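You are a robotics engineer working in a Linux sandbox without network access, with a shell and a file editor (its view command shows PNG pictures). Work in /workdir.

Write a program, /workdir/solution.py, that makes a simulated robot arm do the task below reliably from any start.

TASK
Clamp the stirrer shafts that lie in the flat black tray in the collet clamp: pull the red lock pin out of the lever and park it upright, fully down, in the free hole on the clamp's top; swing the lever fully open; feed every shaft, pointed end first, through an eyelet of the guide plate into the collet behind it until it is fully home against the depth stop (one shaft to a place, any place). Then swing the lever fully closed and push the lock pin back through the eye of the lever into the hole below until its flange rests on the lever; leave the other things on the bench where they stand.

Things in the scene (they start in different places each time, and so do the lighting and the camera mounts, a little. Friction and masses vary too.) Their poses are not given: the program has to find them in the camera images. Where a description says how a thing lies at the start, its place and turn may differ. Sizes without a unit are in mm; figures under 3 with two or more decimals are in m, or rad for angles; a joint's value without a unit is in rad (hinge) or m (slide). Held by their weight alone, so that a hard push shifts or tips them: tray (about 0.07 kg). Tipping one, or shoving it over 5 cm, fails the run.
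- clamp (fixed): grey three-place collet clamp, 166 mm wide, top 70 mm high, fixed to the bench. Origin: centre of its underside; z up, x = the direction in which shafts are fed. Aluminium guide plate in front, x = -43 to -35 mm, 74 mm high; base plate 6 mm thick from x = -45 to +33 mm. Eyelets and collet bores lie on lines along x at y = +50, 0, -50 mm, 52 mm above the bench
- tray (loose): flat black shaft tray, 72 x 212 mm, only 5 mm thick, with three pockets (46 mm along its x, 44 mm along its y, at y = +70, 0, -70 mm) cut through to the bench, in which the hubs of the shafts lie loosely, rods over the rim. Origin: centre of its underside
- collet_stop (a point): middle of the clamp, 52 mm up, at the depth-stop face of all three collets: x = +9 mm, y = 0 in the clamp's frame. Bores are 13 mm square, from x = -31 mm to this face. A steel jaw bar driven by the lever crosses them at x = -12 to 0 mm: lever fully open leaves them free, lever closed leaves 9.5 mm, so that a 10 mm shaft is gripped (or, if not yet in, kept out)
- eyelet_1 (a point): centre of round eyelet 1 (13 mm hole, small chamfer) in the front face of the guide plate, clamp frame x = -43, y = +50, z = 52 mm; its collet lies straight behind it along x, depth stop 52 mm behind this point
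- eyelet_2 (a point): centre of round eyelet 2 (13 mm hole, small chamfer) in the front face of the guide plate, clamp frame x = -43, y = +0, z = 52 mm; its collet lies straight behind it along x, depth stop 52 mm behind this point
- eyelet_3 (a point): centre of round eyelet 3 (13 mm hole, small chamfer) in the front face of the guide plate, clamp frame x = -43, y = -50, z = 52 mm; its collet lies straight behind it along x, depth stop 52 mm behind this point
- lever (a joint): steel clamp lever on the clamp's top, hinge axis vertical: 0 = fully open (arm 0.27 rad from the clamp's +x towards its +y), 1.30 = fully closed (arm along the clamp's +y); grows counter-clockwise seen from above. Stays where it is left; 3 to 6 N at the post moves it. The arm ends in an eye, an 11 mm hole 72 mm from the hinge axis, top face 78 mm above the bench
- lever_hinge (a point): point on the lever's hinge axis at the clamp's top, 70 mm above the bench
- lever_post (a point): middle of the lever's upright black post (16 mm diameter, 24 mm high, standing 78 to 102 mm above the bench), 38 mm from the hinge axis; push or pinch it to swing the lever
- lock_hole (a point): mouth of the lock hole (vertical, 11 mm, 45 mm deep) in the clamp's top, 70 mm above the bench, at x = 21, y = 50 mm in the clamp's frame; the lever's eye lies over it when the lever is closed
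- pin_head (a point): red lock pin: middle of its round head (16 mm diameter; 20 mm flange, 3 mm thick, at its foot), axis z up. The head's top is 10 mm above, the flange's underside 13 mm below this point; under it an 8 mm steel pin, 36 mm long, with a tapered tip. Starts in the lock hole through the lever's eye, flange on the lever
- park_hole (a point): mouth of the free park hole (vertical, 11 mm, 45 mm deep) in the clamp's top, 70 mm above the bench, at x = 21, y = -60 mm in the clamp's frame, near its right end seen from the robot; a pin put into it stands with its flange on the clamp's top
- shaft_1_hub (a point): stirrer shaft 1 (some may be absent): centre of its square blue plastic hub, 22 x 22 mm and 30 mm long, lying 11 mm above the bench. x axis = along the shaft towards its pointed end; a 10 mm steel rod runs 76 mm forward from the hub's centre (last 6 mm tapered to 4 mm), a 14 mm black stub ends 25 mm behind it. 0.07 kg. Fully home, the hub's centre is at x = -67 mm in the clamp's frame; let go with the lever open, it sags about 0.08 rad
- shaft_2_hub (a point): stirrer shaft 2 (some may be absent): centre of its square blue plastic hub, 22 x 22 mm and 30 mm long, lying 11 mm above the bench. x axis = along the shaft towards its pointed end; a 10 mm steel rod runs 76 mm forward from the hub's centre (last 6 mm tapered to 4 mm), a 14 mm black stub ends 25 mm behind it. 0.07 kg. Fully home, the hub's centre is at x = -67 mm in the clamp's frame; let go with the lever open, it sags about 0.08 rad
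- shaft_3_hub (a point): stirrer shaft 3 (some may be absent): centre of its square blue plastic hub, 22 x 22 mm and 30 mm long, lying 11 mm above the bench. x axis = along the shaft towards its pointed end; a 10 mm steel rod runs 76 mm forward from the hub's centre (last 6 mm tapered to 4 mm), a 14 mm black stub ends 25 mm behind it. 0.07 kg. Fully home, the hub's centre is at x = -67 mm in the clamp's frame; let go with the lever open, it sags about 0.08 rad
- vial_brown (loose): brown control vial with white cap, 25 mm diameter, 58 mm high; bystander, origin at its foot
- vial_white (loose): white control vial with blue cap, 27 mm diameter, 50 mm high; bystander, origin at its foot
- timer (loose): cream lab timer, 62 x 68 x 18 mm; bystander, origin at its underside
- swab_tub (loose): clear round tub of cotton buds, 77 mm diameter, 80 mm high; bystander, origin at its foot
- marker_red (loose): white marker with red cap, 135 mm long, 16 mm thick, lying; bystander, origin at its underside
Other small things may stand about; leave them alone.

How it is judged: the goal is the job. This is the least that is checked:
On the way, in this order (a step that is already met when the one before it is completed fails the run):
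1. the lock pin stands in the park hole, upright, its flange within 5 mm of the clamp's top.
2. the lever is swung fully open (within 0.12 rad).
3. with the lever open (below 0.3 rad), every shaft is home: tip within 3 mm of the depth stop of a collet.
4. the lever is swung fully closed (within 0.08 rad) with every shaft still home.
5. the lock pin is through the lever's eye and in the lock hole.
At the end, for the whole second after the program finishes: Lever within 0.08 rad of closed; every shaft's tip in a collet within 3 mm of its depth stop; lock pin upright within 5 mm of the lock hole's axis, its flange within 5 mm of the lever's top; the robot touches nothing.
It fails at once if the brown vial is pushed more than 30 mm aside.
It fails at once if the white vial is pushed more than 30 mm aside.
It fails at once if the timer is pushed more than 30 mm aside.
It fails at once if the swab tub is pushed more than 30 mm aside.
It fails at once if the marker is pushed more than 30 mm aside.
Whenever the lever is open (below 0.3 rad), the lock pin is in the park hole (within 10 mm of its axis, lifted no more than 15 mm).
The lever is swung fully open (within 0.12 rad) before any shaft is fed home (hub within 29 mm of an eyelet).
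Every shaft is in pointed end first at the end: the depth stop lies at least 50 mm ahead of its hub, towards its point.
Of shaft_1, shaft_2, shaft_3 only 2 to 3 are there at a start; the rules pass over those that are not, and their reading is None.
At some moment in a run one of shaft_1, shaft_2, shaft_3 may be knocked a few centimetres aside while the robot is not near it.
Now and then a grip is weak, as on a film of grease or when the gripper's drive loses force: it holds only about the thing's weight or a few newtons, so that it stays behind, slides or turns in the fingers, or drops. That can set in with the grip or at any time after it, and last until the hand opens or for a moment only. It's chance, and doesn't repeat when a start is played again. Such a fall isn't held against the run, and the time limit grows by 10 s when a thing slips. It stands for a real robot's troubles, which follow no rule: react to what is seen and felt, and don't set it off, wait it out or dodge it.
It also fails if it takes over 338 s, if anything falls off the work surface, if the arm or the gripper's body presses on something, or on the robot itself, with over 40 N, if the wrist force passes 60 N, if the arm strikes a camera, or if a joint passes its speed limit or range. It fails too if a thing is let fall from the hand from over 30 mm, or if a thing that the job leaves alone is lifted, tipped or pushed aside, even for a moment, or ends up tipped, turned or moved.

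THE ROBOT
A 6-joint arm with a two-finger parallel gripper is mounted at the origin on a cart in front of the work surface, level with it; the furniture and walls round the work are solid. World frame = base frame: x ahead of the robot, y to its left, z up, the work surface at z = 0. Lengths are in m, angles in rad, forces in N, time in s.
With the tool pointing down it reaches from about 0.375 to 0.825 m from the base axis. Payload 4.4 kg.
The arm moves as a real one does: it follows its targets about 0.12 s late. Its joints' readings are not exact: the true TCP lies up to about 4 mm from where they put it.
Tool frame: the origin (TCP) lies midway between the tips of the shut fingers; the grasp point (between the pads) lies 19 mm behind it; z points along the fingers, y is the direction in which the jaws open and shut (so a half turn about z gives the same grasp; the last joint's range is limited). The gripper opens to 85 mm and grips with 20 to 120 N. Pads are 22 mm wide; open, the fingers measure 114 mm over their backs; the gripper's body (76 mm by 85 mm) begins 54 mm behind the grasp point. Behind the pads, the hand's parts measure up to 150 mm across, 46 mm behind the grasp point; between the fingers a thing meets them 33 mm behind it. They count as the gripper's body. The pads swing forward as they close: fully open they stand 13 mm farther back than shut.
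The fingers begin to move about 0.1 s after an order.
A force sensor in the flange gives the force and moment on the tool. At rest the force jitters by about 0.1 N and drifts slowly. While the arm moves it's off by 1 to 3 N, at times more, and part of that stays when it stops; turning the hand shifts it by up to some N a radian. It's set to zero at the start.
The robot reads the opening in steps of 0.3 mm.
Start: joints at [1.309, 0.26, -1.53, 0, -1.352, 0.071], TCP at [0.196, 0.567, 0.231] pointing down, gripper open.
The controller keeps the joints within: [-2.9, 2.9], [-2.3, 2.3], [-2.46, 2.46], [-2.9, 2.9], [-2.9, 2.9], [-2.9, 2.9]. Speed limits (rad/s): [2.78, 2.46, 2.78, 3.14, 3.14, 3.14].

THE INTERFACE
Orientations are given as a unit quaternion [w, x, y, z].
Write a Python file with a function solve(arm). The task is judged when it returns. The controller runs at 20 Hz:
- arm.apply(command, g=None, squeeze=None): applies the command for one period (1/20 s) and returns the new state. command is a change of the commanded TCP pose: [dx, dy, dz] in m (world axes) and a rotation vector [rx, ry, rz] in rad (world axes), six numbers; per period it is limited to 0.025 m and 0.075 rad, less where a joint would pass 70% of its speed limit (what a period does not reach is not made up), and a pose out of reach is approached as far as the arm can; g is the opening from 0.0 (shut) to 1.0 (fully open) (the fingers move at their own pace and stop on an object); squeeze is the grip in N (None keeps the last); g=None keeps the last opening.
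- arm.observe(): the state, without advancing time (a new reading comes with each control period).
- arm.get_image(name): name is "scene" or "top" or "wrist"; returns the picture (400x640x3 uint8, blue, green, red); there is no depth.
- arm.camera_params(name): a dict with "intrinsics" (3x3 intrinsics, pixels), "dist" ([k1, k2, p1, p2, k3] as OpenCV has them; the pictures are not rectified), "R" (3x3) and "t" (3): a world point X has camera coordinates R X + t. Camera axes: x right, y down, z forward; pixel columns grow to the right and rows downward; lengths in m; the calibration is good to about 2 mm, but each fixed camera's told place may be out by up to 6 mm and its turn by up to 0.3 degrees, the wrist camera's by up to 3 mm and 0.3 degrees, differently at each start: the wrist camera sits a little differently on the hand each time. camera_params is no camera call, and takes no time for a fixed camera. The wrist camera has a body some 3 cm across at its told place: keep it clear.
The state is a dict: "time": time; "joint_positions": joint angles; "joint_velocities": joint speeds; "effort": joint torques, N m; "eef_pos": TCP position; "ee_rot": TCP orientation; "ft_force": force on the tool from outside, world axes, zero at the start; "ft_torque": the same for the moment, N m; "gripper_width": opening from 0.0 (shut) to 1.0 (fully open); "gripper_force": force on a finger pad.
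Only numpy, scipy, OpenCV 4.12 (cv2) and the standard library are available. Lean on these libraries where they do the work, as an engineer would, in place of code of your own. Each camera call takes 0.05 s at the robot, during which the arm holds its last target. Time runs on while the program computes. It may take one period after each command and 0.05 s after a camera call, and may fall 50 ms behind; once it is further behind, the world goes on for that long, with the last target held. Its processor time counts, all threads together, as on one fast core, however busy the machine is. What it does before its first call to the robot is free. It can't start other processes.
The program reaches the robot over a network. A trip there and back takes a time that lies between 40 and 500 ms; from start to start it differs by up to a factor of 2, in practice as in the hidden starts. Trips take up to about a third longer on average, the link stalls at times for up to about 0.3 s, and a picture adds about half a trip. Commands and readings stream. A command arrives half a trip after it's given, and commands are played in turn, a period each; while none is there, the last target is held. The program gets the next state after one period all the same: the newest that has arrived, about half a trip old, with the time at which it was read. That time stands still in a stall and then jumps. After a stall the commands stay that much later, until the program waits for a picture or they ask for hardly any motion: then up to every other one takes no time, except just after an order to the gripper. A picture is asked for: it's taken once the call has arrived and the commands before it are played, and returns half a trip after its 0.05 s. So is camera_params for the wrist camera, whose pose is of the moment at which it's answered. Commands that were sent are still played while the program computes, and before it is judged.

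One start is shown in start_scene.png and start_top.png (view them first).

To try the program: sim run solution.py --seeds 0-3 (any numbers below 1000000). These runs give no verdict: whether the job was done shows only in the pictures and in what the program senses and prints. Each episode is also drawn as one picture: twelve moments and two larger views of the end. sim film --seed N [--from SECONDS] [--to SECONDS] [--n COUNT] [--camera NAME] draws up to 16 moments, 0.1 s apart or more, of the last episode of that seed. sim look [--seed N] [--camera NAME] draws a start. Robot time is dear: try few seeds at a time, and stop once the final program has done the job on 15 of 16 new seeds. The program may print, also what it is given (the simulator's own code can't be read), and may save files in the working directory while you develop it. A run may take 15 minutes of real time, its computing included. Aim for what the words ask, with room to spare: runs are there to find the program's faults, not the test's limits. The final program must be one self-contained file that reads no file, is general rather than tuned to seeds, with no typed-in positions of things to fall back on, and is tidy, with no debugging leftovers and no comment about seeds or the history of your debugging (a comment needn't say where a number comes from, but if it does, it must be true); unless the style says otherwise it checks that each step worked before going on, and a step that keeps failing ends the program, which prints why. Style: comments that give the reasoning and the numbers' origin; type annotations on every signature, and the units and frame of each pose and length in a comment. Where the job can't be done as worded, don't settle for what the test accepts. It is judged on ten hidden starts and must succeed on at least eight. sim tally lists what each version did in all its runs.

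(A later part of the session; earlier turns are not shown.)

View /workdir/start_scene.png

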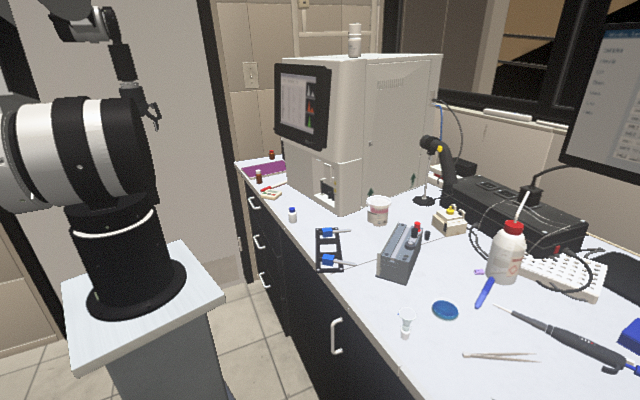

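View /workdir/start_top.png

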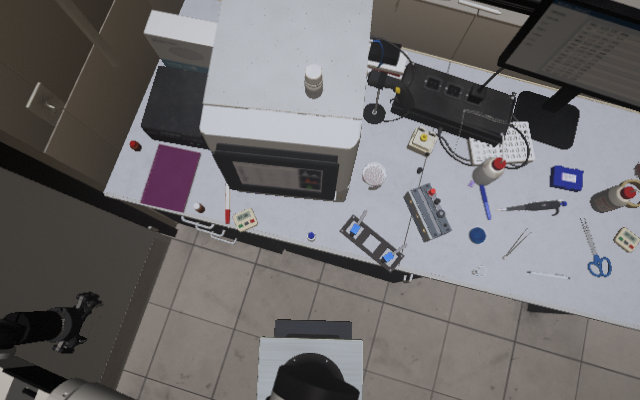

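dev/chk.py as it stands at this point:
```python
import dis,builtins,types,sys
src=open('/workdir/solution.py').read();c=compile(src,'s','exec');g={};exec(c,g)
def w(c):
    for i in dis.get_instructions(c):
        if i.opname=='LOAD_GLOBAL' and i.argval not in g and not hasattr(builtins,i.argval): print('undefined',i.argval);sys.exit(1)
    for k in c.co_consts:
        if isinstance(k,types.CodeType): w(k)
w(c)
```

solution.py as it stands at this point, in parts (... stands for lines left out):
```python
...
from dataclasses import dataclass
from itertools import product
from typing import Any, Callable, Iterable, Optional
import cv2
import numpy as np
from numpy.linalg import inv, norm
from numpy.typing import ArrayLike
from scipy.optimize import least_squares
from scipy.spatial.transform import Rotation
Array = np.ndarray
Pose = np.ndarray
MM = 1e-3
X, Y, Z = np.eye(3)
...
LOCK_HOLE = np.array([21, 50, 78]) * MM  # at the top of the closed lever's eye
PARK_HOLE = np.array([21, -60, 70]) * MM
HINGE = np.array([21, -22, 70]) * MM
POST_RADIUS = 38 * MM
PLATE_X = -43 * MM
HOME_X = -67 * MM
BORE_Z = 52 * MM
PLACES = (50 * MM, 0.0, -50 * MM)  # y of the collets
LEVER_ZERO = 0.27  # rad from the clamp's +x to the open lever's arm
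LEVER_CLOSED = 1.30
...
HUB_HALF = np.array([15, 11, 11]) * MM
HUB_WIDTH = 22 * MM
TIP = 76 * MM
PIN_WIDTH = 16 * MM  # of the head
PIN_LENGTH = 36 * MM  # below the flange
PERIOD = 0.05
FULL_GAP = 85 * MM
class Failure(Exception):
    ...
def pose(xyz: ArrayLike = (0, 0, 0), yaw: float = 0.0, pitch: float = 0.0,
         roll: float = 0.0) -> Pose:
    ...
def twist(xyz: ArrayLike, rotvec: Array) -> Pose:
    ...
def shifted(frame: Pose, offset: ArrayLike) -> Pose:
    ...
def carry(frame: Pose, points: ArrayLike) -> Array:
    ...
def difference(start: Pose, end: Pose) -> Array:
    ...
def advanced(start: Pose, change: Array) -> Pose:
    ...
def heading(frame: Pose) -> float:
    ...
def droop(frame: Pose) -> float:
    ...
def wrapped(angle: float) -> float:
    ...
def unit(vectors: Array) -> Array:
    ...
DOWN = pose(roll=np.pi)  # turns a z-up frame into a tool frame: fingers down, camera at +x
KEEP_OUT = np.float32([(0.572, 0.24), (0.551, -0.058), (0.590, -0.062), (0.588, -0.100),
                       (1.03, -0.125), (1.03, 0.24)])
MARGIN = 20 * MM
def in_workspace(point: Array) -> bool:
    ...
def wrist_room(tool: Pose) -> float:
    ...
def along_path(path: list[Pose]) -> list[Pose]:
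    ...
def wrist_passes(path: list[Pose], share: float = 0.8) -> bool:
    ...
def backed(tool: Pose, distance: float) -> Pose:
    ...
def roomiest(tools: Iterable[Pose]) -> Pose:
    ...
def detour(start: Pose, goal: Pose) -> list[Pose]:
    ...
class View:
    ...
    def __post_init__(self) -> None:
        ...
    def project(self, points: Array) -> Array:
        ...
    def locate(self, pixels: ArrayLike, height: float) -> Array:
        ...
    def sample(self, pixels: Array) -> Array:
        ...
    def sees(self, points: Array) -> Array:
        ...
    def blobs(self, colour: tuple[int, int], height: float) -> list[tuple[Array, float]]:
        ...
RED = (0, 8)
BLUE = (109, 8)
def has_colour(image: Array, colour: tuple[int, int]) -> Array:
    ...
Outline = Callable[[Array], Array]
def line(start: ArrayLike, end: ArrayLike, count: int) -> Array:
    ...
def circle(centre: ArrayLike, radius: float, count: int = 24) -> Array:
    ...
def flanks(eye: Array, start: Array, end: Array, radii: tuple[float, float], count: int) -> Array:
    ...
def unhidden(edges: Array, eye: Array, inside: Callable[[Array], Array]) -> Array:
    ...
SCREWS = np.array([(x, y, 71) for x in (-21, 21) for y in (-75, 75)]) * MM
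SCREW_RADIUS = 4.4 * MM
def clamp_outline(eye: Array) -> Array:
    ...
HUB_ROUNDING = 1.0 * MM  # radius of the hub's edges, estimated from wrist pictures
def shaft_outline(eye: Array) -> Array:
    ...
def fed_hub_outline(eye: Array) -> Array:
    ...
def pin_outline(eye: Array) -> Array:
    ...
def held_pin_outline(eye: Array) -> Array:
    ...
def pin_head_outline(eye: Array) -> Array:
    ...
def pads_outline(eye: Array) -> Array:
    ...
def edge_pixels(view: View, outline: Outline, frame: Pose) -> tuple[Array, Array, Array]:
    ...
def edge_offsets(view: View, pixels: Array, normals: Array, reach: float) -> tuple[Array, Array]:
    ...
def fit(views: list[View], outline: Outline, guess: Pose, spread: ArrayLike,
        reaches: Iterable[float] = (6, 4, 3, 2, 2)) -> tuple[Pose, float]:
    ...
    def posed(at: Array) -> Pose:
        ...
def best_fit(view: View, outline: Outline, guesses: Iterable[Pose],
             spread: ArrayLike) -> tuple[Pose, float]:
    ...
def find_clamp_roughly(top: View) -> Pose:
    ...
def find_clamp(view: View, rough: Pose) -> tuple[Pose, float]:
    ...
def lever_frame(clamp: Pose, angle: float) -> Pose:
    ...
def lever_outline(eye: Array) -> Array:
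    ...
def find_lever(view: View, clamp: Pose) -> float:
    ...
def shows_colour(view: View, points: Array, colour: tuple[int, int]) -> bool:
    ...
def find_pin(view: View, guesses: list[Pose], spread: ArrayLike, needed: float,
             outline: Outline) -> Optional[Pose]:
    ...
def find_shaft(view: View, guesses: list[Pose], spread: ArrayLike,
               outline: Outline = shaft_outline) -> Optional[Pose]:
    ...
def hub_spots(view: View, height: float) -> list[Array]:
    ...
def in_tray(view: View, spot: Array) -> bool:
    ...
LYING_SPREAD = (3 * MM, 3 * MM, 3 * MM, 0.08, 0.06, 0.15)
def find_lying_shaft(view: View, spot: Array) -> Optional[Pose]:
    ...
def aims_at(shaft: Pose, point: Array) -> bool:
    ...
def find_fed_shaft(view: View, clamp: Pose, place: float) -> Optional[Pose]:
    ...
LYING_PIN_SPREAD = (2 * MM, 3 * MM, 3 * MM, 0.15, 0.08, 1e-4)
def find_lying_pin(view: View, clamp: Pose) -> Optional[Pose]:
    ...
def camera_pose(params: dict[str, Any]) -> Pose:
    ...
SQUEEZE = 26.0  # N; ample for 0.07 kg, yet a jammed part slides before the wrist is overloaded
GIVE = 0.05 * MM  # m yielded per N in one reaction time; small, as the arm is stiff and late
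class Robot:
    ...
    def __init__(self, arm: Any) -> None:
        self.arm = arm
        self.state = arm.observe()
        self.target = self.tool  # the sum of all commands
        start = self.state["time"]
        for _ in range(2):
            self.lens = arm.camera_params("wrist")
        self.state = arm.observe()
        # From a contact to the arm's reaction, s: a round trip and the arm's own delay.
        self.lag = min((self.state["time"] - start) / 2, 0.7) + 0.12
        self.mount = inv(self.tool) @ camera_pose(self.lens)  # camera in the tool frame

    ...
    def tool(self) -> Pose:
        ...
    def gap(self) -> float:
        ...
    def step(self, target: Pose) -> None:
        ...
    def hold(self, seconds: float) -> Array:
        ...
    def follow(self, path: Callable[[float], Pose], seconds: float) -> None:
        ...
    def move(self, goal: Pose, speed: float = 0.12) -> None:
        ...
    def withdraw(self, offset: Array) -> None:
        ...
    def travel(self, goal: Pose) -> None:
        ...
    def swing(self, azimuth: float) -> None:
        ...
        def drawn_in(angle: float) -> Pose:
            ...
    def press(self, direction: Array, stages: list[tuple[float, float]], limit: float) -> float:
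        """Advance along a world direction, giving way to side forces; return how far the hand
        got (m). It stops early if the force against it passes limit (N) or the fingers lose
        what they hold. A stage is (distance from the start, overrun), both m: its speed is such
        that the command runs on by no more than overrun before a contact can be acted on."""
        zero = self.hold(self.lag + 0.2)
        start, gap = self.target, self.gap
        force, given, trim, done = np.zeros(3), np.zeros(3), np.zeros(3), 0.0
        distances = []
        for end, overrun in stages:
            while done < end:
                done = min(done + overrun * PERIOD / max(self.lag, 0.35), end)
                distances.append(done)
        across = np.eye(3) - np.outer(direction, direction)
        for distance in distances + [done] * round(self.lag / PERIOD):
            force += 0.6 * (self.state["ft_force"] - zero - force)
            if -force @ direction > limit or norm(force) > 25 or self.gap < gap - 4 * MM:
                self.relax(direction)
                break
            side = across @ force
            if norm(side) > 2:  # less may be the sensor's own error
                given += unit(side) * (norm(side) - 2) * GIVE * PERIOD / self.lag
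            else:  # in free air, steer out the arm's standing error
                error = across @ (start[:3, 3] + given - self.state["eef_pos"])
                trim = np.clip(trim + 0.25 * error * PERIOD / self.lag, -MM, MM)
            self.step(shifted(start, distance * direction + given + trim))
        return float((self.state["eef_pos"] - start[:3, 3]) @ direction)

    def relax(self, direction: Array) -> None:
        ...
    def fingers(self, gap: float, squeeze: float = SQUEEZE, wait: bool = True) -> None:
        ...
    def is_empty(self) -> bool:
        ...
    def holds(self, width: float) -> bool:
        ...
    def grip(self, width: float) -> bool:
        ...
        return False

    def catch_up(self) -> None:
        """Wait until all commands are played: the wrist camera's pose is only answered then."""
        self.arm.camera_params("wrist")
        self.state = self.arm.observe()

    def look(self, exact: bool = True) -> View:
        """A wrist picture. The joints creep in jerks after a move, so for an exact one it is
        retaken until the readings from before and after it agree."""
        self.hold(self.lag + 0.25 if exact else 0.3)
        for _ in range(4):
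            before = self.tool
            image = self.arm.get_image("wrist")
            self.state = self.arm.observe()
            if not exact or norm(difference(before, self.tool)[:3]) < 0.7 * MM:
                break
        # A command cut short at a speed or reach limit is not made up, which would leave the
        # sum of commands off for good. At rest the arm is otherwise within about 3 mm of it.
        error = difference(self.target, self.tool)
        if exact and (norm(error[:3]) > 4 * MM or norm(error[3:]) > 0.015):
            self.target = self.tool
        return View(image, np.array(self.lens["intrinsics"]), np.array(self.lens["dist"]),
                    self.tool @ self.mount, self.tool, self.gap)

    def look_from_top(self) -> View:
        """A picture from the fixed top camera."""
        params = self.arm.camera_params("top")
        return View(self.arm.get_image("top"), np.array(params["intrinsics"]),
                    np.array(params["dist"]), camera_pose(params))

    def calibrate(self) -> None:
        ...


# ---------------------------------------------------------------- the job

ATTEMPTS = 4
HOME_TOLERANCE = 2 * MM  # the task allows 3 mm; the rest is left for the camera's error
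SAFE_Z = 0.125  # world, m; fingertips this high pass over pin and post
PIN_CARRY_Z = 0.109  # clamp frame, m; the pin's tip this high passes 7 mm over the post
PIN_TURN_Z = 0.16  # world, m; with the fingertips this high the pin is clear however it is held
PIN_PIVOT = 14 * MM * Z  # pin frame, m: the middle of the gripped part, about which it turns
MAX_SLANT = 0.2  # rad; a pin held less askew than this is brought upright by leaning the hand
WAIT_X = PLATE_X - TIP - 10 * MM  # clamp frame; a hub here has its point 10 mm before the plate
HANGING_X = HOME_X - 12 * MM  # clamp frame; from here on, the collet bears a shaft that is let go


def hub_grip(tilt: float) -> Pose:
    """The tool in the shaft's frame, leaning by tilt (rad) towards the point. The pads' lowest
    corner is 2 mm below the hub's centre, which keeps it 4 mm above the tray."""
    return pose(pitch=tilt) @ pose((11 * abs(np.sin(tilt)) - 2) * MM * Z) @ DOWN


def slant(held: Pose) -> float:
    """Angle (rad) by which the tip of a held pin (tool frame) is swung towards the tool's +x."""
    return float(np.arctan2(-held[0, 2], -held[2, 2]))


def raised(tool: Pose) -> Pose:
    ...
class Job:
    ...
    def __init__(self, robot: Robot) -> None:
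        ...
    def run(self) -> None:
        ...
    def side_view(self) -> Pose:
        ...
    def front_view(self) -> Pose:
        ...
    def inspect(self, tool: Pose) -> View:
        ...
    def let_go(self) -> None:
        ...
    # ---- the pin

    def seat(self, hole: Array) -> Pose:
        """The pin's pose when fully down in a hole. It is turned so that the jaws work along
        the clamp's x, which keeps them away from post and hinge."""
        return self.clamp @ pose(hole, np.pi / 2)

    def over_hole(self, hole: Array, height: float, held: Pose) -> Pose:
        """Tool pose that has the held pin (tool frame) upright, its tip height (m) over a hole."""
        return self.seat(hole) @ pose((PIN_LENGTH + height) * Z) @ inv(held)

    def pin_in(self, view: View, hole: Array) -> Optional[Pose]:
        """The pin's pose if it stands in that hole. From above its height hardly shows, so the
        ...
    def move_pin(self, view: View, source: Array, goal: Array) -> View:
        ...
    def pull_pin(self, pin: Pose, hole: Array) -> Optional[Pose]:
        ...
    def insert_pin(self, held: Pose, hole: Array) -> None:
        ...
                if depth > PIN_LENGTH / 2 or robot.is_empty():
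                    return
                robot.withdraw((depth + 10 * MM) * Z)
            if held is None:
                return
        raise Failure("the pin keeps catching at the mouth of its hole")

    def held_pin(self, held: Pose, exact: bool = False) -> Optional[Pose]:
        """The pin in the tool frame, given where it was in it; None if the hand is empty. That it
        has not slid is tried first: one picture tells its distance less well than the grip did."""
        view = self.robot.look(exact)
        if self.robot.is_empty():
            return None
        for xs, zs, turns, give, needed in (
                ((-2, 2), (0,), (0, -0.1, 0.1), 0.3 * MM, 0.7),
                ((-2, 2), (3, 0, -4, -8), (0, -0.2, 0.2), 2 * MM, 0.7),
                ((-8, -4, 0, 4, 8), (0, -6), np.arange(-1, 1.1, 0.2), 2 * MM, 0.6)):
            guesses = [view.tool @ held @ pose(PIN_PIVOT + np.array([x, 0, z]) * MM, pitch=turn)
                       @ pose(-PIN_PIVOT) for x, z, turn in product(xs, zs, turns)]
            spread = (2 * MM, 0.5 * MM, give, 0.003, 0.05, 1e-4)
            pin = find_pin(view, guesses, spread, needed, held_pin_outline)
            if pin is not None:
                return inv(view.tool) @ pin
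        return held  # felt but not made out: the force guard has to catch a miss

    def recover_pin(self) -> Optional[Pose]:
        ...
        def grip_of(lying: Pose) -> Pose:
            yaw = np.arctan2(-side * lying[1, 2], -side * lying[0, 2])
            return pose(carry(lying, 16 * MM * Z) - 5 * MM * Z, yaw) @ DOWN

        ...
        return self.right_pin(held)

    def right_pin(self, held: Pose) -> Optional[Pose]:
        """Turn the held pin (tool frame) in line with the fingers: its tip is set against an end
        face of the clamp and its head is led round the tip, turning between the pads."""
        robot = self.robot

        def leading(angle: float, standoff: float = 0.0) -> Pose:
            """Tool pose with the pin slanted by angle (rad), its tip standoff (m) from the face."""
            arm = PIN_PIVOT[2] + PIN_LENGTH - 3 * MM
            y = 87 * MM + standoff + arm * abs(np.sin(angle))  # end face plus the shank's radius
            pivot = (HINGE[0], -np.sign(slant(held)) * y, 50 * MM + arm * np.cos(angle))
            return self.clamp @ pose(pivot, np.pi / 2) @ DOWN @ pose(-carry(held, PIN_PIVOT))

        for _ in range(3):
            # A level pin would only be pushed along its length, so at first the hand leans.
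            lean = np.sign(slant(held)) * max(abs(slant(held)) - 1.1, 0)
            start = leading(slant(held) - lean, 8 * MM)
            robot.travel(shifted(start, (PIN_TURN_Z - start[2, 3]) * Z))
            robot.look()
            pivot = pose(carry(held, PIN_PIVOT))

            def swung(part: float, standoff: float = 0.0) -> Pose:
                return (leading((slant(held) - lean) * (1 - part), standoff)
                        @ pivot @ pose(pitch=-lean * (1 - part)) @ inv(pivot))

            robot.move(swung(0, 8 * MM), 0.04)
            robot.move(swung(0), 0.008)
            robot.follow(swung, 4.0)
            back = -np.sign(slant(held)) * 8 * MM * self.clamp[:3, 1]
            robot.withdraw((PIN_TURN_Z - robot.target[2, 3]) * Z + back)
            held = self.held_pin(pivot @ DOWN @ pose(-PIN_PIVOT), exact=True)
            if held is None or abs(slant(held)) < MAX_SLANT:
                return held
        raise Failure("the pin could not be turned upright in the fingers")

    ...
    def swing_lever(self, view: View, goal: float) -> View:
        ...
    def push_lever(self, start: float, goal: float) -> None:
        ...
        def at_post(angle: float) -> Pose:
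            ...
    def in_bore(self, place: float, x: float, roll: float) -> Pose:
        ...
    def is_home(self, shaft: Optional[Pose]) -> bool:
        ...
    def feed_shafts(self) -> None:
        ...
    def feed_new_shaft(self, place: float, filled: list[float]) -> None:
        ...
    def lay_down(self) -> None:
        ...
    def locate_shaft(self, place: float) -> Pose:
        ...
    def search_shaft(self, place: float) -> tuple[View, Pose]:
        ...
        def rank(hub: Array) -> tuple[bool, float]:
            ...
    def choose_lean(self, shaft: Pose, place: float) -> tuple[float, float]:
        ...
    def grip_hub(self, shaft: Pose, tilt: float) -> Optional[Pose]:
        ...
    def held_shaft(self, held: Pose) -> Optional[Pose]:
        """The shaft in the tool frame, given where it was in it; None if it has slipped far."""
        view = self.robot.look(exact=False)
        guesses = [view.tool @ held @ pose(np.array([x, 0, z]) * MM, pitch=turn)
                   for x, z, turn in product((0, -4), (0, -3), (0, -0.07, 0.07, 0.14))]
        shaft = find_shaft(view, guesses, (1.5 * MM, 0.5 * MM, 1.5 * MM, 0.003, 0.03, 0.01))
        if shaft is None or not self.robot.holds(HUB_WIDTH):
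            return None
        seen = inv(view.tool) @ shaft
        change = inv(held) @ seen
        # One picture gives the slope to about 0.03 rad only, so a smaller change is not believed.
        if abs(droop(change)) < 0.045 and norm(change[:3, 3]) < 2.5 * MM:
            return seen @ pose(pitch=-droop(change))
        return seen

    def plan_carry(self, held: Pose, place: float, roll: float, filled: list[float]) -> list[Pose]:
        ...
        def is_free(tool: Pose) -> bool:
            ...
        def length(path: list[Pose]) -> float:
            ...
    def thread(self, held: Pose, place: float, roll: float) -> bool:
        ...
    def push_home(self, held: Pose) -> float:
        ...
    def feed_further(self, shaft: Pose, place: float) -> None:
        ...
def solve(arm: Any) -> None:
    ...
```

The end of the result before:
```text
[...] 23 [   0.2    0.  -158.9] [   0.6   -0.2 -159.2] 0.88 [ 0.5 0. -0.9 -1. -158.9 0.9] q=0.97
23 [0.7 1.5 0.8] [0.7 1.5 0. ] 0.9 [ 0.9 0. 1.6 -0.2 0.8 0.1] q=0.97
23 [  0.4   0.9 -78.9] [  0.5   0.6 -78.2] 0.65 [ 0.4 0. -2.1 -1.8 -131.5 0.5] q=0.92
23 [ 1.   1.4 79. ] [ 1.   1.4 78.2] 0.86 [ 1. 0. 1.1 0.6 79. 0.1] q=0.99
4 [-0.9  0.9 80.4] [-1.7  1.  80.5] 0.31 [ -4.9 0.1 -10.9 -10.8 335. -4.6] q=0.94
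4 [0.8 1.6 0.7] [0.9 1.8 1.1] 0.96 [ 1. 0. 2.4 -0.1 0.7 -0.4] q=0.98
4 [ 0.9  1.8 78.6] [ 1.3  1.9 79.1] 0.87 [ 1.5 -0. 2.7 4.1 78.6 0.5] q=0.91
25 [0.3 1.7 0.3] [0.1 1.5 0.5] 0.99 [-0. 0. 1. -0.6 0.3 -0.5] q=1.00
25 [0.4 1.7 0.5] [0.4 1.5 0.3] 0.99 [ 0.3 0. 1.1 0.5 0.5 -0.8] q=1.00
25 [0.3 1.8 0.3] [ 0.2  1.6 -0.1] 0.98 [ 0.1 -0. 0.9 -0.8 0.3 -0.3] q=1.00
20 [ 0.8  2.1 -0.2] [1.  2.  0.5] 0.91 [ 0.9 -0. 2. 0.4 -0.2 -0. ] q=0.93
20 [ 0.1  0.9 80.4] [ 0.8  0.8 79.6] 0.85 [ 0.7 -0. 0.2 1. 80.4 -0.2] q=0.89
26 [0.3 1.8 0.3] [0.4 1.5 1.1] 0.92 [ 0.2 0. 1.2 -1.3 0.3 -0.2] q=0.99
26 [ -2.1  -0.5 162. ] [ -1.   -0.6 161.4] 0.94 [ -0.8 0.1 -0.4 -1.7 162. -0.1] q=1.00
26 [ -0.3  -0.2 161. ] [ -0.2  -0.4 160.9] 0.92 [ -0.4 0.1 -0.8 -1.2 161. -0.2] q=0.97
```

```bash
cd /workdir; python3 - <<'E'
exec(open('dev/ed.py').read())
sub('d_job.py',"0.109  # clamp frame, m; the pin's tip this high passes 7 mm over the post","0.117  # clamp frame, m; the pin's tip clears the post even after sliding 15 mm",'if shaft is None or not self.robot.holds(HUB_WIDTH):','if shaft is None or self.robot.is_empty():','''            pivot = (HINGE[0], -np.sign(slant(held)) * y, 50 * MM + arm * np.cos(angle))
            return self.clamp @ pose(pivot, np.pi / 2) @ DOWN @ pose(-carry(held, PIN_PIVOT))
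''','''            z = 53 * MM + arm * min(np.cos(angle), 0.87)  # ends level, not pulling the pin out
            at = (HINGE[0], -np.sign(slant(held)) * y, z)
            return self.clamp @ pose(at, np.pi / 2) @ DOWN @ pose(pitch=-lean * left) @ inv(pivot)
''','''        def leading(angle: float, standoff: float = 0.0) -> Pose:
            """Tool pose with the pin slanted by angle (rad), its tip standoff (m) from the face."""
''','''        def swung(part: float, standoff: float = 0.0) -> Pose:
            """Tool pose at a part (0 to 1) of the turn, the tip standoff (m) from the face."""
            # A level pin would only be pushed along its length, so at first the hand leans.
            lean, left = np.sign(slant(held)) * max(abs(slant(held)) - 1.1, 0), 1 - part
            angle = (slant(held) - lean) * left
''','16 * MM * Z) - 5 * MM * Z','16 * MM * Z) - 6 * MM * Z')
block('d_job.py','''            # A level pin would only be pushed along its length, so at first the hand leans.
            lean = ''','            robot.move(swung(0), 0.008)','''            pivot = pose(carry(held, PIN_PIVOT))  # tool frame
            start = swung(0, 8 * MM)
            robot.travel(shifted(start, (PIN_TURN_Z - start[2, 3]) * Z))
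            robot.resynchronise()
            robot.move(start, 0.04)
''')
sub('d_job.py','held: Pose, exact: bool = False','held: Pose','self.robot.look(exact)','self.robot.look(exact=False)',', exact=True)',')')
block('c_rob.py','        # A command cut short','        return View(','')
sub('c_rob.py','''    def look(self, exact''','''    def resynchronise(self) -> None:
        """Come to rest and check the sum of commands, which stays off for good once a command has
        been cut short at a speed or reach limit. Otherwise the arm rests within 4 mm of it."""
        self.hold(self.lag + 0.25)
        for confirmed in (False, True):  # the first reading may only be late
            error = difference(self.target, self.tool)
            if norm(error[:3]) < 4 * MM and norm(error[3:]) < 0.015:
                return
            if confirmed:
                self.target = self.tool
            else:
                self.hold(0.5)
                self.catch_up()

    def look(self, exact''','''        self.hold(self.lag + 0.25 if exact else 0.3)
''','''        if exact:
            self.resynchronise()
        else:
            self.hold(0.3)
''','''                self.relax(direction)
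                break
''','''                self.relax(direction)
                return float((self.state["eef_pos"] - start[:3, 3]) @ direction)
''','''given + trim))
        return float((self.state["eef_pos"] - start[:3, 3]) @ direction)
''','''given + trim))
        return done
''','''        start = self.state["time"]
        for _ in range(2):
            self.lens = arm.camera_params("wrist")
        self.state = arm.observe()
''','''        times = []
        for _ in range(6):
            self.lens = arm.camera_params("wrist")
            self.state = arm.observe()
            times.append(self.state["time"])
''','min((self.state["time"] - start) / 2, 0.7)','float(np.median(np.diff(times)))')
E
cat dev/a_geom.py dev/b_vis.py dev/c_rob.py dev/d_job.py > solution.py; python3 dev/chk.py; awk 'length>100{print NR": "$0}' solution.py; wc -l solution.py; cat dev/c_rob.py dev/d_job.py
```

```text
1142:                 self.feed_new_shaft(place, [p for p in self.places if p != place and fed[p] is not None])
1318:         stages = [(-100 * MM - x, 3 * MM), (HOME_X - 2.5 * MM - x, 6 * MM), (HOME_X + 3 * MM - x, MM)]
1346 solution.py
# ---------------------------------------------------------------- the robot

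def camera_pose(params: dict[str, Any]) -> Pose:
    """A camera's pose from its camera_params."""
    return inv(twist(params["t"], Rotation.from_matrix(params["R"]).as_rotvec()))


SQUEEZE = 26.0  # N; ample for 0.07 kg, yet a jammed part slides before the wrist is overloaded
GIVE = 0.05 * MM  # m yielded per N in one reaction time; small, as the arm is stiff and late


class Robot:
    """Moves, grips and looks. All poses are the tool's, in the world frame."""

    def __init__(self, arm: Any) -> None:
        self.arm = arm
        self.state = arm.observe()
        self.target = self.tool  # the sum of all commands
        times = []
        for _ in range(6):
            self.lens = arm.camera_params("wrist")
            self.state = arm.observe()
            times.append(self.state["time"])
        # From a contact to the arm's reaction, s: a round trip and the arm's own delay.
        self.lag = float(np.median(np.diff(times))) + 0.12
        self.mount = inv(self.tool) @ camera_pose(self.lens)  # camera in the tool frame

    @property
    def tool(self) -> Pose:
        """The tool's pose by the newest reading."""
        turn = Rotation.from_quat(np.roll(self.state["ee_rot"], -1))
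        return twist(self.state["eef_pos"], turn.as_rotvec())

    @property
    def gap(self) -> float:
        """Opening between the pads, m."""
        return self.state["gripper_width"] * FULL_GAP

    def step(self, target: Pose) -> None:
        """Command a pose for one period."""
        self.state = self.arm.apply(difference(self.target, target))
        self.target = target

    def hold(self, seconds: float) -> Array:
        """Stand still; return the mean force (world, N) over the last 0.2 s."""
        forces = []
        for _ in range(max(round(seconds / PERIOD), 1)):
            self.step(self.target)
            forces.append(self.state["ft_force"])
        return np.mean(forces[-4:], axis=0)

    def follow(self, path: Callable[[float], Pose], seconds: float) -> None:
        """Run through path(0) to path(1) with minimum jerk: the arm strays when jolted."""
        count = int(np.ceil(seconds / PERIOD))
        for u in np.arange(1, count + 1) / count:
            self.step(path(u ** 3 * (10 - 15 * u + 6 * u ** 2)))

    def move(self, goal: Pose, speed: float = 0.12) -> None:
        """Straight move at a mean speed (m/s)."""
        start = self.target
        change = difference(start, goal)
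        length, angle = norm(change[:3]), norm(change[3:])
        lean = norm(goal[:3, 2] - start[:3, 2])  # leaning swings the whole forearm: go gently
        seconds = max(length / speed, 5 * np.sqrt(length), angle / 0.65, 2.5 * np.sqrt(lean), 0.2)
        self.follow(lambda part: advanced(start, part * change), seconds)

    def withdraw(self, offset: Array) -> None:
        """Leave a tight spot by offset (world, m). The joints stick when they reverse and break
        loose one by one, which throws the hand 4 mm aside unless they are given time for it."""
        goal = shifted(self.target, offset)
        start, direction = self.state["eef_pos"], unit(offset)
        self.step(shifted(self.target, 1.5 * MM * direction))
        for _ in range(30):
            self.step(shifted(self.target, 0.13 * MM * direction))
            if (self.state["eef_pos"] - start) @ direction > 1.5 * MM:
                break
        self.move(goal, 0.04)

    def travel(self, goal: Pose) -> None:
        """Move to goal by a way that has room for the wrist."""
        for waypoint in detour(self.target, goal):
            self.move(waypoint)

    def swing(self, azimuth: float) -> None:
        """Turn about the base to an azimuth (rad), drawn in and high enough to pass everything."""
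        def drawn_in(angle: float) -> Pose:
            return pose(yaw=angle) @ pose((0.42, 0, 0.25)) @ DOWN

        start = np.arctan2(self.target[1, 3], self.target[0, 3])
        self.move(drawn_in(start))
        self.follow(lambda part: drawn_in(start + part * (azimuth - start)),
                    max(abs(azimuth - start) / 0.6, 1.0))

    def press(self, direction: Array, stages: list[tuple[float, float]], limit: float) -> float:
        """Advance along a world direction, giving way to side forces; return how far the hand
        got (m). It stops early if the force against it passes limit (N) or the fingers lose
        what they hold. A stage is (distance from the start, overrun), both m: its speed is such
        that the command runs on by no more than overrun before a contact can be acted on."""
        zero = self.hold(self.lag + 0.2)
        start, gap = self.target, self.gap
        force, given, trim, done = np.zeros(3), np.zeros(3), np.zeros(3), 0.0
        distances = []
        for end, overrun in stages:
            while done < end:
                done = min(done + overrun * PERIOD / max(self.lag, 0.35), end)
                distances.append(done)
        across = np.eye(3) - np.outer(direction, direction)
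        for distance in distances + [done] * round(self.lag / PERIOD):
            force += 0.6 * (self.state["ft_force"] - zero - force)
            if -force @ direction > limit or norm(force) > 25 or self.gap < gap - 4 * MM:
                self.relax(direction)
                return float((self.state["eef_pos"] - start[:3, 3]) @ direction)
            side = across @ force
            if norm(side) > 2:  # less may be the sensor's own error
                given += unit(side) * (norm(side) - 2) * GIVE * PERIOD / self.lag
            else:  # in free air, steer out the arm's standing error
                error = across @ (start[:3, 3] + given - self.state["eef_pos"])
                trim = np.clip(trim + 0.25 * error * PERIOD / self.lag, -MM, MM)
            self.step(shifted(start, distance * direction + given + trim))
        return done

    def relax(self, direction: Array) -> None:
        """Take back what the command is ahead of the arm along a world direction."""
        ahead = (self.target[:3, 3] - self.state["eef_pos"]) @ direction
        self.step(shifted(self.target, -np.clip(ahead, 0, 0.02) * direction))

    def fingers(self, gap: float, squeeze: float = SQUEEZE, wait: bool = True) -> None:
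        """Order an opening (m) and a grip (N); wait until the fingers have come to rest."""
        self.state = self.arm.apply(np.zeros(6), g=gap / FULL_GAP, squeeze=squeeze)
        if wait:
            self.hold(0.25)
            for _ in range(10):
                before = self.gap
                self.hold(0.1)
                self.catch_up()
                if abs(self.gap - before) < 0.5 * MM or abs(self.gap - gap) < MM:
                    break

    def is_empty(self) -> bool:
        """Whether the fingers have closed further than any held part would let them."""
        return self.gap < 6 * MM

    def holds(self, width: float) -> bool:
        """Whether the pads press on a thing of that width (m). They give a little, so a held
        thing reads up to 3 mm narrower than it is."""
        return (width - 5 * MM < self.gap < width + 2.5 * MM
                and self.state["gripper_force"] > SQUEEZE / 3)

    def grip(self, width: float) -> bool:
        """Close on a thing of that width (m); open and close again if the grip is not firm."""
        for _ in range(3):
            self.fingers(0.0)
            if self.holds(width):
                return True
            if self.gap < width / 3:
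                break
            self.fingers(width + 9 * MM)
        return False

    def catch_up(self) -> None:
        """Wait until all commands are played: the wrist camera's pose is only answered then."""
        self.arm.camera_params("wrist")
        self.state = self.arm.observe()

    def resynchronise(self) -> None:
        """Come to rest and check the sum of commands, which stays off for good once a command has
        been cut short at a speed or reach limit. Otherwise the arm rests within 4 mm of it."""
        self.hold(self.lag + 0.25)
        for confirmed in (False, True):  # the first reading may only be late
            error = difference(self.target, self.tool)
            if norm(error[:3]) < 4 * MM and norm(error[3:]) < 0.015:
                return
            if confirmed:
                self.target = self.tool
            else:
                self.hold(0.5)
                self.catch_up()

    def look(self, exact: bool = True) -> View:
        """A wrist picture. The joints creep in jerks after a move, so for an exact one it is
        retaken until the readings from before and after it agree."""
        if exact:
            self.resynchronise()
        else:
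            self.hold(0.3)
        for _ in range(4):
            before = self.tool
            image = self.arm.get_image("wrist")
            self.state = self.arm.observe()
            if not exact or norm(difference(before, self.tool)[:3]) < 0.7 * MM:
                break
        return View(image, np.array(self.lens["intrinsics"]), np.array(self.lens["dist"]),
                    self.tool @ self.mount, self.tool, self.gap)

    def look_from_top(self) -> View:
        """A picture from the fixed top camera."""
        params = self.arm.camera_params("top")
        return View(self.arm.get_image("top"), np.array(params["intrinsics"]),
                    np.array(params["dist"]), camera_pose(params))

    def calibrate(self) -> None:
        """Correct the wrist camera's told place (up to 3 mm out) by where it sees the open pads."""
        seen = self.look(exact=False)
        view = View(seen.image, seen.intrinsics, seen.distortion, self.mount)
        guesses = [pose((x * MM, y * MM, 0)) for x, y in product((-3, -1.5, 0, 1.5, 3), repeat=2)]
        pads, share = best_fit(view, pads_outline, guesses, (2 * MM,) * 3 + (0.002,) * 3)
        if share < 0.65 or norm(pads[:3, 3]) > 7 * MM:
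            raise Failure("the wrist camera does not see the pads where they should be")
        self.mount = inv(pads) @ self.mount


# ---------------------------------------------------------------- the job

ATTEMPTS = 4
HOME_TOLERANCE = 2 * MM  # the task allows 3 mm; the rest is left for the camera's error
SAFE_Z = 0.125  # world, m; fingertips this high pass over pin and post
PIN_CARRY_Z = 0.117  # clamp frame, m; the pin's tip clears the post even after sliding 15 mm
PIN_TURN_Z = 0.16  # world, m; with the fingertips this high the pin is clear however it is held
PIN_PIVOT = 14 * MM * Z  # pin frame, m: the middle of the gripped part, about which it turns
MAX_SLANT = 0.2  # rad; a pin held less askew than this is brought upright by leaning the hand
WAIT_X = PLATE_X - TIP - 10 * MM  # clamp frame; a hub here has its point 10 mm before the plate
HANGING_X = HOME_X - 12 * MM  # clamp frame; from here on, the collet bears a shaft that is let go


def hub_grip(tilt: float) -> Pose:
    """The tool in the shaft's frame, leaning by tilt (rad) towards the point. The pads' lowest
    corner is 2 mm below the hub's centre, which keeps it 4 mm above the tray."""
    return pose(pitch=tilt) @ pose((11 * abs(np.sin(tilt)) - 2) * MM * Z) @ DOWN


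def slant(held: Pose) -> float:
    """Angle (rad) by which the tip of a held pin (tool frame) is swung towards the tool's +x."""
    return float(np.arctan2(-held[0, 2], -held[2, 2]))


def raised(tool: Pose) -> Pose:
    """The tool lifted to SAFE_Z as steeply as it can be while staying in the pads' plane."""
    up = Z - tool[2, 1] * tool[:3, 1]
    return shifted(tool, up * (SAFE_Z - tool[2, 3]) / up[2])


class Job:
    """The steps of the task. Each looks at its result and is repeated if it did not work.
    A hole is a point and a place is a collet's y, both in the clamp's frame, m."""

    def __init__(self, robot: Robot) -> None:
        self.robot = robot
        top = robot.look_from_top()
        self.clamp = find_clamp_roughly(top)
        # The hub nearest the clamp goes first, because fed shafts may come to hang over it.
        spots = sorted((spot for spot in hub_spots(top, 13 * MM) if in_tray(top, spot)),
                       key=lambda spot: norm(spot - self.clamp[:3, 3]))
        if not 2 <= len(spots) <= 3:
            raise Failure(f"{len(spots)} shafts are in the top picture, not 2 or 3")
        # The place at +y is the tightest for the wrist, so it is only used for a third shaft.
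        # Filling from +y lets the hand lean towards the robot over places that are still empty.
        self.places = PLACES[-len(spots):]
        self.hubs = dict(zip(self.places, spots))  # where each place's shaft last lay; world, m

    def run(self) -> None:
        """Do the whole task."""
        self.robot.swing(np.arctan2(self.clamp[1, 3], self.clamp[0, 3]))
        self.robot.travel(self.side_view())
        self.robot.calibrate()
        view = self.move_pin(self.inspect(self.side_view()), LOCK_HOLE, PARK_HOLE)
        for _ in range(2):
            self.swing_lever(view, 0.0)
            self.feed_shafts()
            view = self.swing_lever(self.inspect(self.side_view()), LEVER_CLOSED)
            if all(self.is_home(find_fed_shaft(view, self.clamp, p)) for p in self.places):
                break
        else:
            raise Failure("a shaft does not stay home when the lever is closed")
        self.move_pin(view, PARK_HOLE, LOCK_HOLE)

    # ---- looking at the clamp

    def side_view(self) -> Pose:
        """Tool pose that shows the whole clamp, turned as for the work on pin and lever."""
        return self.clamp @ pose((0.015, -0.035, 0.14), np.pi / 2) @ DOWN

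    def front_view(self) -> Pose:
        """Tool pose that shows the clamp and the fed hubs, turned as for feeding."""
        return roomiest(self.clamp @ pose((-0.05, 0, 0.06), roll=roll) @ pose(0.075 * Z) @ DOWN
                        for roll in np.arange(0, 0.41, 0.05))

    def inspect(self, tool: Pose) -> View:
        """Look at the clamp from a tool pose and renew its pose. Measured with the hand turned
        as in the next step, most errors of the joint readings and camera mount cancel."""
        self.robot.fingers(FULL_GAP, wait=False)
        self.robot.travel(tool)
        for _ in range(2):
            view = self.robot.look()
            clamp, share = find_clamp(view, self.clamp)
            if share > 0.6:  # three screws do; the parked pin hides the fourth
                self.clamp = clamp
                return view
            self.robot.move(shifted(tool, 0.02 * Z))
        raise Failure("the clamp's screws cannot be found in the wrist picture")

    def let_go(self) -> None:
        """Open just enough to fit between fed hubs, and draw back until clear of the clamp."""
        self.robot.fingers(31 * MM)
< truncated lines 307-462 >
...ravel(shifted(start, (PIN_TURN_Z - start[2, 3]) * Z))
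            robot.resynchronise()
            robot.move(start, 0.04)
            robot.move(swung(0), 0.008)
            robot.follow(swung, 4.0)
            back = -np.sign(slant(held)) * 8 * MM * self.clamp[:3, 1]
            robot.withdraw((PIN_TURN_Z - robot.target[2, 3]) * Z + back)
            held = self.held_pin(pivot @ DOWN @ pose(-PIN_PIVOT))
            if held is None or abs(slant(held)) < MAX_SLANT:
                return held
        raise Failure("the pin could not be turned upright in the fingers")

    # ---- the lever

    def swing_lever(self, view: View, goal: float) -> View:
        """Push the lever to one end (joint value, rad). Takes and returns a fresh side view."""
        for attempt in range(ATTEMPTS + 1):
            angle = find_lever(view, self.clamp)
            # Closed to 0.02 rad, the eye is within 1.5 mm of the lock hole and the pin fits.
            if abs(angle - goal) < (0.02 if goal == LEVER_CLOSED else 0.06):
                return view
            if attempt == ATTEMPTS:
                break
            self.push_lever(angle, goal)
            self.let_go()
            view = self.inspect(self.side_view())
        raise Failure(f"the lever stays at {angle:.2f} rad and does not reach {goal:.2f}")

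    def push_lever(self, start: float, goal: float) -> None:
        """Lead the post from one joint value to another (rad) between loosely set pads. They
        push it along its arc and let it slide across, so errors in the arc cannot jam it."""
        robot, sign = self.robot, 1 if goal == LEVER_CLOSED else -1

        def at_post(angle: float) -> Pose:
            return lever_frame(self.clamp, angle) @ pose((POST_RADIUS, 0, 17 * MM)) @ DOWN

        robot.fingers(31 * MM, wait=False)
        robot.move(shifted(at_post(start), 28 * MM * Z))
        robot.move(at_post(start), 0.02)
        robot.fingers(19 * MM, wait=False)
        near = goal - sign * min(0.02, abs(goal - start))
        robot.follow(lambda part: at_post(start + part * (near - start)),
                     0.6 + abs(near - start) / 0.38)
        # Creep on until the end stop adds 6 N to the lever's own friction.
        zero = robot.hold(robot.lag)
        stride = MM / POST_RADIUS * PERIOD / max(robot.lag, 0.35)
        for angle in np.arange(near, goal + sign * 0.13, sign * stride):
            robot.step(at_post(angle))
            ahead = -sign * robot.target[:3, 1]
            if (zero - robot.state["ft_force"]) @ ahead > 6:
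                robot.relax(ahead)
                return

    # ---- the shafts

    def in_bore(self, place: float, x: float, roll: float) -> Pose:
        """A shaft on a collet's axis, its hub at x (clamp frame, m) and rolled by roll (rad)."""
        return self.clamp @ pose((x, place, BORE_Z), roll=roll)

    def is_home(self, shaft: Optional[Pose]) -> bool:
        """Whether there is a fed shaft and its point is at the depth stop."""
        return shaft is not None and (inv(self.clamp) @ shaft)[0, 3] > HOME_X - HOME_TOLERANCE

    def feed_shafts(self) -> None:
        """Work on the first place without a shaft home, until one picture shows all home."""
        tries = dict.fromkeys(self.places, 0)
        while True:
            view = self.inspect(self.front_view())
            fed = {place: find_fed_shaft(view, self.clamp, place) for place in self.places}
            place = next((p for p in self.places if not self.is_home(fed[p])), None)
            if place is None:
                return
            tries[place] += 1
            if tries[place] > ATTEMPTS:
                raise Failure(f"no shaft could be fed home at y = {place / MM:+.0f} mm")
            if fed[place] is None or fed[place][2, 3] < 33 * MM:  # else its hub is on the bench
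                self.feed_new_shaft(place, [p for p in self.places if p != place and fed[p] is not None])
            else:
                self.feed_further(fed[place], place)
            self.let_go()

    def feed_new_shaft(self, place: float, filled: list[float]) -> None:
        """One try at picking up a shaft and feeding it. It ends with the shaft well inside the
        collet, lying on the bench or dropped, so that the hand can open safely."""
        robot = self.robot
        shaft = self.locate_shaft(place)
        tilt, roll = self.choose_lean(shaft, place)
        held = self.grip_hub(shaft, tilt)
        if held is None:
            return
        # It is carried low, at the height of the bores, so that it cannot fall or swing far.
        if droop(shaft) < -0.25:  # it leans on the clamp, perhaps with its point in an eyelet
            level = pose(carry(shaft, TIP * X), heading(shaft)) @ pose((-TIP - 18 * MM) * X)
            robot.move(roomiest(level @ pose(roll=r) @ inv(held) for r in (0, roll)), 0.015)
        lift = self.clamp[2, 3] + BORE_Z - (robot.target @ held)[2, 3]
        robot.withdraw(max(lift, 3 * MM) * Z)
        way = [robot.target]
        if robot.holds(HUB_WIDTH):
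            way += self.plan_carry(held, place, roll, filled)
            for waypoint in way[1:]:
                robot.move(waypoint, 0.08)
            if self.thread(held, place, roll):
                return
        if not robot.is_empty():  # it has slipped in the fingers: lay it back to grip it anew
            for waypoint in way[::-1]:
                robot.move(waypoint, 0.08)
            self.lay_down()

    def lay_down(self) -> None:
        """Lower a shaft from the bores' height. The lightest grip lets a drooping one turn back."""
        drop = BORE_Z - HUB_HALF[2]
        self.robot.fingers(0.0, 20.0, wait=False)
        self.robot.press(-Z, [(drop - 12 * MM, 4 * MM), (drop - MM, 2 * MM)], 15)

    def locate_shaft(self, place: float) -> Pose:
        """Find the shaft meant for a place, and end with the hand hovering over it. Two pictures
        from different sides give its height and slope, which one picture does not."""
        robot = self.robot
        for _ in range(2):
            first, shaft = self.search_shaft(place)
            self.hubs[place] = shaft[:3, 3]
            tilt, _ = self.choose_lean(shaft, place)
            robot.travel(shaft @ hub_grip(tilt) @ pose(-0.08 * Z))
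            second = robot.look()
            spread = LYING_SPREAD
            if shaft[2, 2] > np.cos(0.1):  # a hub is either flat or rests well up on something
                shaft = pose(shaft[:3, 3], heading(shaft), droop(shaft))
                spread = (3 * MM, 3 * MM, MM, 0.002, 0.02, 0.05)
            shaft, _ = fit([first, second], shaft_outline, shaft, spread, (8, 6, 4, 3, 2, 2))
            shaft, share = fit([second], shaft_outline, shaft, (MM, MM, 1e-4, 1e-4, 1e-4, 0.02))
            if share > 0.75:
                return shaft
        raise Failure("two pictures of a shaft do not agree")

    def search_shaft(self, place: float) -> tuple[View, Pose]:
        """Look where the shaft last lay, then from higher up in case it fell on its way."""
        spot = self.hubs[place] * (1, 1, 0)
        wait = carry(self.clamp, (WAIT_X + 0.04, place, 0))

        def rank(hub: Array) -> tuple[bool, float]:
            """Nearest first, but hubs (world, m) that are meant for later places last."""
            later = any(norm(hub - other) < 0.02 for p, other in self.hubs.items() if p < place)
            return later, norm(hub - spot)

        for centre, offset, within in ((spot, (-0.05, -0.06, SAFE_Z), 0.045),
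                                       ((spot + wait) / 2, (-0.04, -0.02, 0.23), 0.3)):
            tool = pose(centre, np.arctan2(centre[1], centre[0])) @ pose(offset) @ DOWN
            self.robot.travel(roomiest(backed(tool, d) for d in np.arange(0, 0.13, 0.02)))
            view = self.robot.look()
            for found in sorted(hub_spots(view, 13 * MM), key=rank):
                x, y, _ = carry(inv(self.clamp), found)
                is_fed = x > HANGING_X and abs(y) < 0.09
                if norm((found - spot)[:2]) < within and not is_fed:
                    shaft = find_lying_shaft(view, found)
                    if shaft is not None:
                        return view, shaft
        raise Failure("a shaft is missing from the tray and the bench around it")

    def choose_lean(self, shaft: Pose, place: float) -> tuple[float, float]:
        """The least tilt of the grip and roll about the bore (rad) that give the wrist room at
        both the lying shaft and the place. The rod is round, so the roll does no harm."""
        best, best_room = (0.0, 0.0), 0.0
        options = product(np.arange(-4, 6) * 0.08, np.arange(6) * 0.1)
        for tilt, roll in sorted(options, key=lambda option: 2 * abs(option[0]) + option[1]):
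            grip = hub_grip(tilt)
            feeding = [self.in_bore(place, x, roll) @ grip for x in np.linspace(WAIT_X, HOME_X, 3)]
            room = min(map(wrist_room, (shaft @ grip, shaft @ grip @ pose(-0.08 * Z), *feeding)))
            if room > best_room:
                best, best_room = (tilt, roll), room
            if room >= MARGIN:
                break
        if best_room < MARGIN / 4:
            raise Failure("the wrist has no room to pick up and feed this shaft")
        return best

    def grip_hub(self, shaft: Pose, tilt: float) -> Optional[Pose]:
        """Come down on a hub and grip it; return the shaft in the tool frame if that worked."""
        robot, grip = self.robot, shaft @ hub_grip(tilt)
        robot.fingers(32 * MM, wait=False)
        robot.move(grip @ pose(-19 * MM * Z), 0.045)
        if robot.press(grip[:3, 2], [(19 * MM, 4 * MM)], 5) < 14 * MM or not robot.grip(HUB_WIDTH):
            return None
        # The pads centre and square the hub, leaving it only its place and turn in their plane.
        found = DOWN @ inv(robot.tool) @ shaft
        return DOWN @ pose(found[:3, 3] * (1, 0, 1), pitch=droop(found))

    def held_shaft(self, held: Pose) -> Optional[Pose]:
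        """The shaft in the tool frame, given where it was in it; None if it has slipped far."""
        view = self.robot.look(exact=False)
        guesses = [view.tool @ held @ pose(np.array([x, 0, z]) * MM, pitch=turn)
                   for x, z, turn in product((0, -4), (0, -3), (0, -0.07, 0.07, 0.14))]
        shaft = find_shaft(view, guesses, (1.5 * MM, 0.5 * MM, 1.5 * MM, 0.003, 0.03, 0.01))
        if shaft is None or self.robot.is_empty():
            return None
        seen = inv(view.tool) @ shaft
        change = inv(held) @ seen
        # One picture gives the slope to about 0.03 rad only, so a smaller change is not believed.
        if abs(droop(change)) < 0.045 and norm(change[:3, 3]) < 2.5 * MM:
            return seen @ pose(pitch=-droop(change))
        return seen

    def plan_carry(self, held: Pose, place: float, roll: float, filled: list[float]) -> list[Pose]:
        """The shortest tool path that brings the held shaft (tool frame) in front of a place."""
        start = self.robot.target
        goal = self.in_bore(place, WAIT_X, roll) @ inv(held)
        # Clamp and fed hubs as (front x, middle y, half width, top z) in the clamp's frame, m.
        boxes = [(PLATE_X, 0.0, 0.083, 0.102)] + [(-0.094, y, 0.015, 0.066) for y in filled]
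        spine = np.outer(np.linspace(-25 * MM, TIP, 11), X)
        girth = np.where(spine[:, 0] < 18 * MM, 30 * MM, 9 * MM)  # fingers or rod, with a margin

        def is_free(tool: Pose) -> bool:
            x, y, z = carry(inv(self.clamp) @ tool @ held, spine).T
            return not any(((x > front - girth) & (np.abs(y - middle) < half + girth + 4 * MM)
                            & (z < top + 15 * MM)).any() for front, middle, half, top in boxes)

        def length(path: list[Pose]) -> float:
            return norm(np.diff([tool[:3, 3] for tool in (start, *path)], axis=0), axis=1).sum()

        vias = [self.in_bore(y, x, roll) @ inv(held)
                for x in (-0.14, -0.165, -0.19) for y in (place, place - 0.03, place - 0.06)]
        vias += [shifted(start, -back * self.clamp[:3, 0]) for back in (0.03, 0.06)]
        for path in sorted([[goal]] + [[via, goal] for via in vias], key=length):
            if all(map(is_free, along_path([start, *path]))) and wrist_passes([start, *path]):
                return path
        over_the_top = [shifted(tool, 0.06 * Z) for tool in (start, *detour(start, goal))]
        return [*over_the_top, goal]

    def thread(self, held: Pose, place: float, roll: float) -> bool:
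        """Feed the held shaft (tool frame) from in front of its place. False means that it is
        back in front of the place, or dropped."""
        robot = self.robot
        # The point's height is what the camera tells least well, so a miss is searched for in z.
        for offset in (0, 3, -3):
            held = self.held_shaft(held)
            if held is None:
                return False
            start = shifted(self.in_bore(place, WAIT_X + 6 * MM, roll), offset * MM * Z) @ inv(held)
            if wrist_room(start) < MARGIN / 4:
                return False
            robot.move(start, 0.008)
            x = self.push_home(held)
            if x > HANGING_X:
                return True
            if robot.is_empty():
                return False
            robot.withdraw((WAIT_X - x) * self.clamp[:3, 0])
        return False

    def push_home(self, held: Pose) -> float:
        """Feed the held shaft (tool frame) until it meets resistance: slowly where its point
        enters eyelet and collet, slowest at the stop. Returns the hub's x (clamp frame, m)."""
        x = (inv(self.clamp) @ self.robot.target @ held)[0, 3]
        stages = [(-100 * MM - x, 3 * MM), (HOME_X - 2.5 * MM - x, 6 * MM), (HOME_X + 3 * MM - x, MM)]
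        return x + self.robot.press(self.clamp[:3, 0], stages, 7)

    def feed_further(self, shaft: Pose, place: float) -> None:
        """Grip a shaft again that hangs in its eyelet short of home, level it and push it on."""
        robot = self.robot
        tilt = max((0.08, 0.16, 0.24, 0.32, 0.4, 0.5),
                   key=lambda tilt: min(wrist_room(shaft @ hub_grip(tilt)), MARGIN))
        robot.fingers(32 * MM, wait=False)
        robot.travel(shaft @ hub_grip(tilt) @ pose(-0.07 * Z))
        held = self.grip_hub(shaft, tilt)
        if held is not None:
            local = inv(self.clamp) @ shaft
            roll = np.arctan2(local[2, 1], local[2, 2])
            robot.move(self.in_bore(place, local[0, 3], roll) @ inv(held), 0.005)
            x = self.push_home(held)
            if x < HANGING_X and not robot.is_empty():
                robot.withdraw((WAIT_X - x) * self.clamp[:3, 0])
                self.lay_down()


def solve(arm: Any) -> None:
    """Do the task, or print why it had to be given up."""
    try:
        Job(Robot(arm)).run()
    except Failure as failure:
        print(f"Gave up: {failure}.")
    else:
        print("Done: all shafts are home, the lever is closed and locked.")
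```

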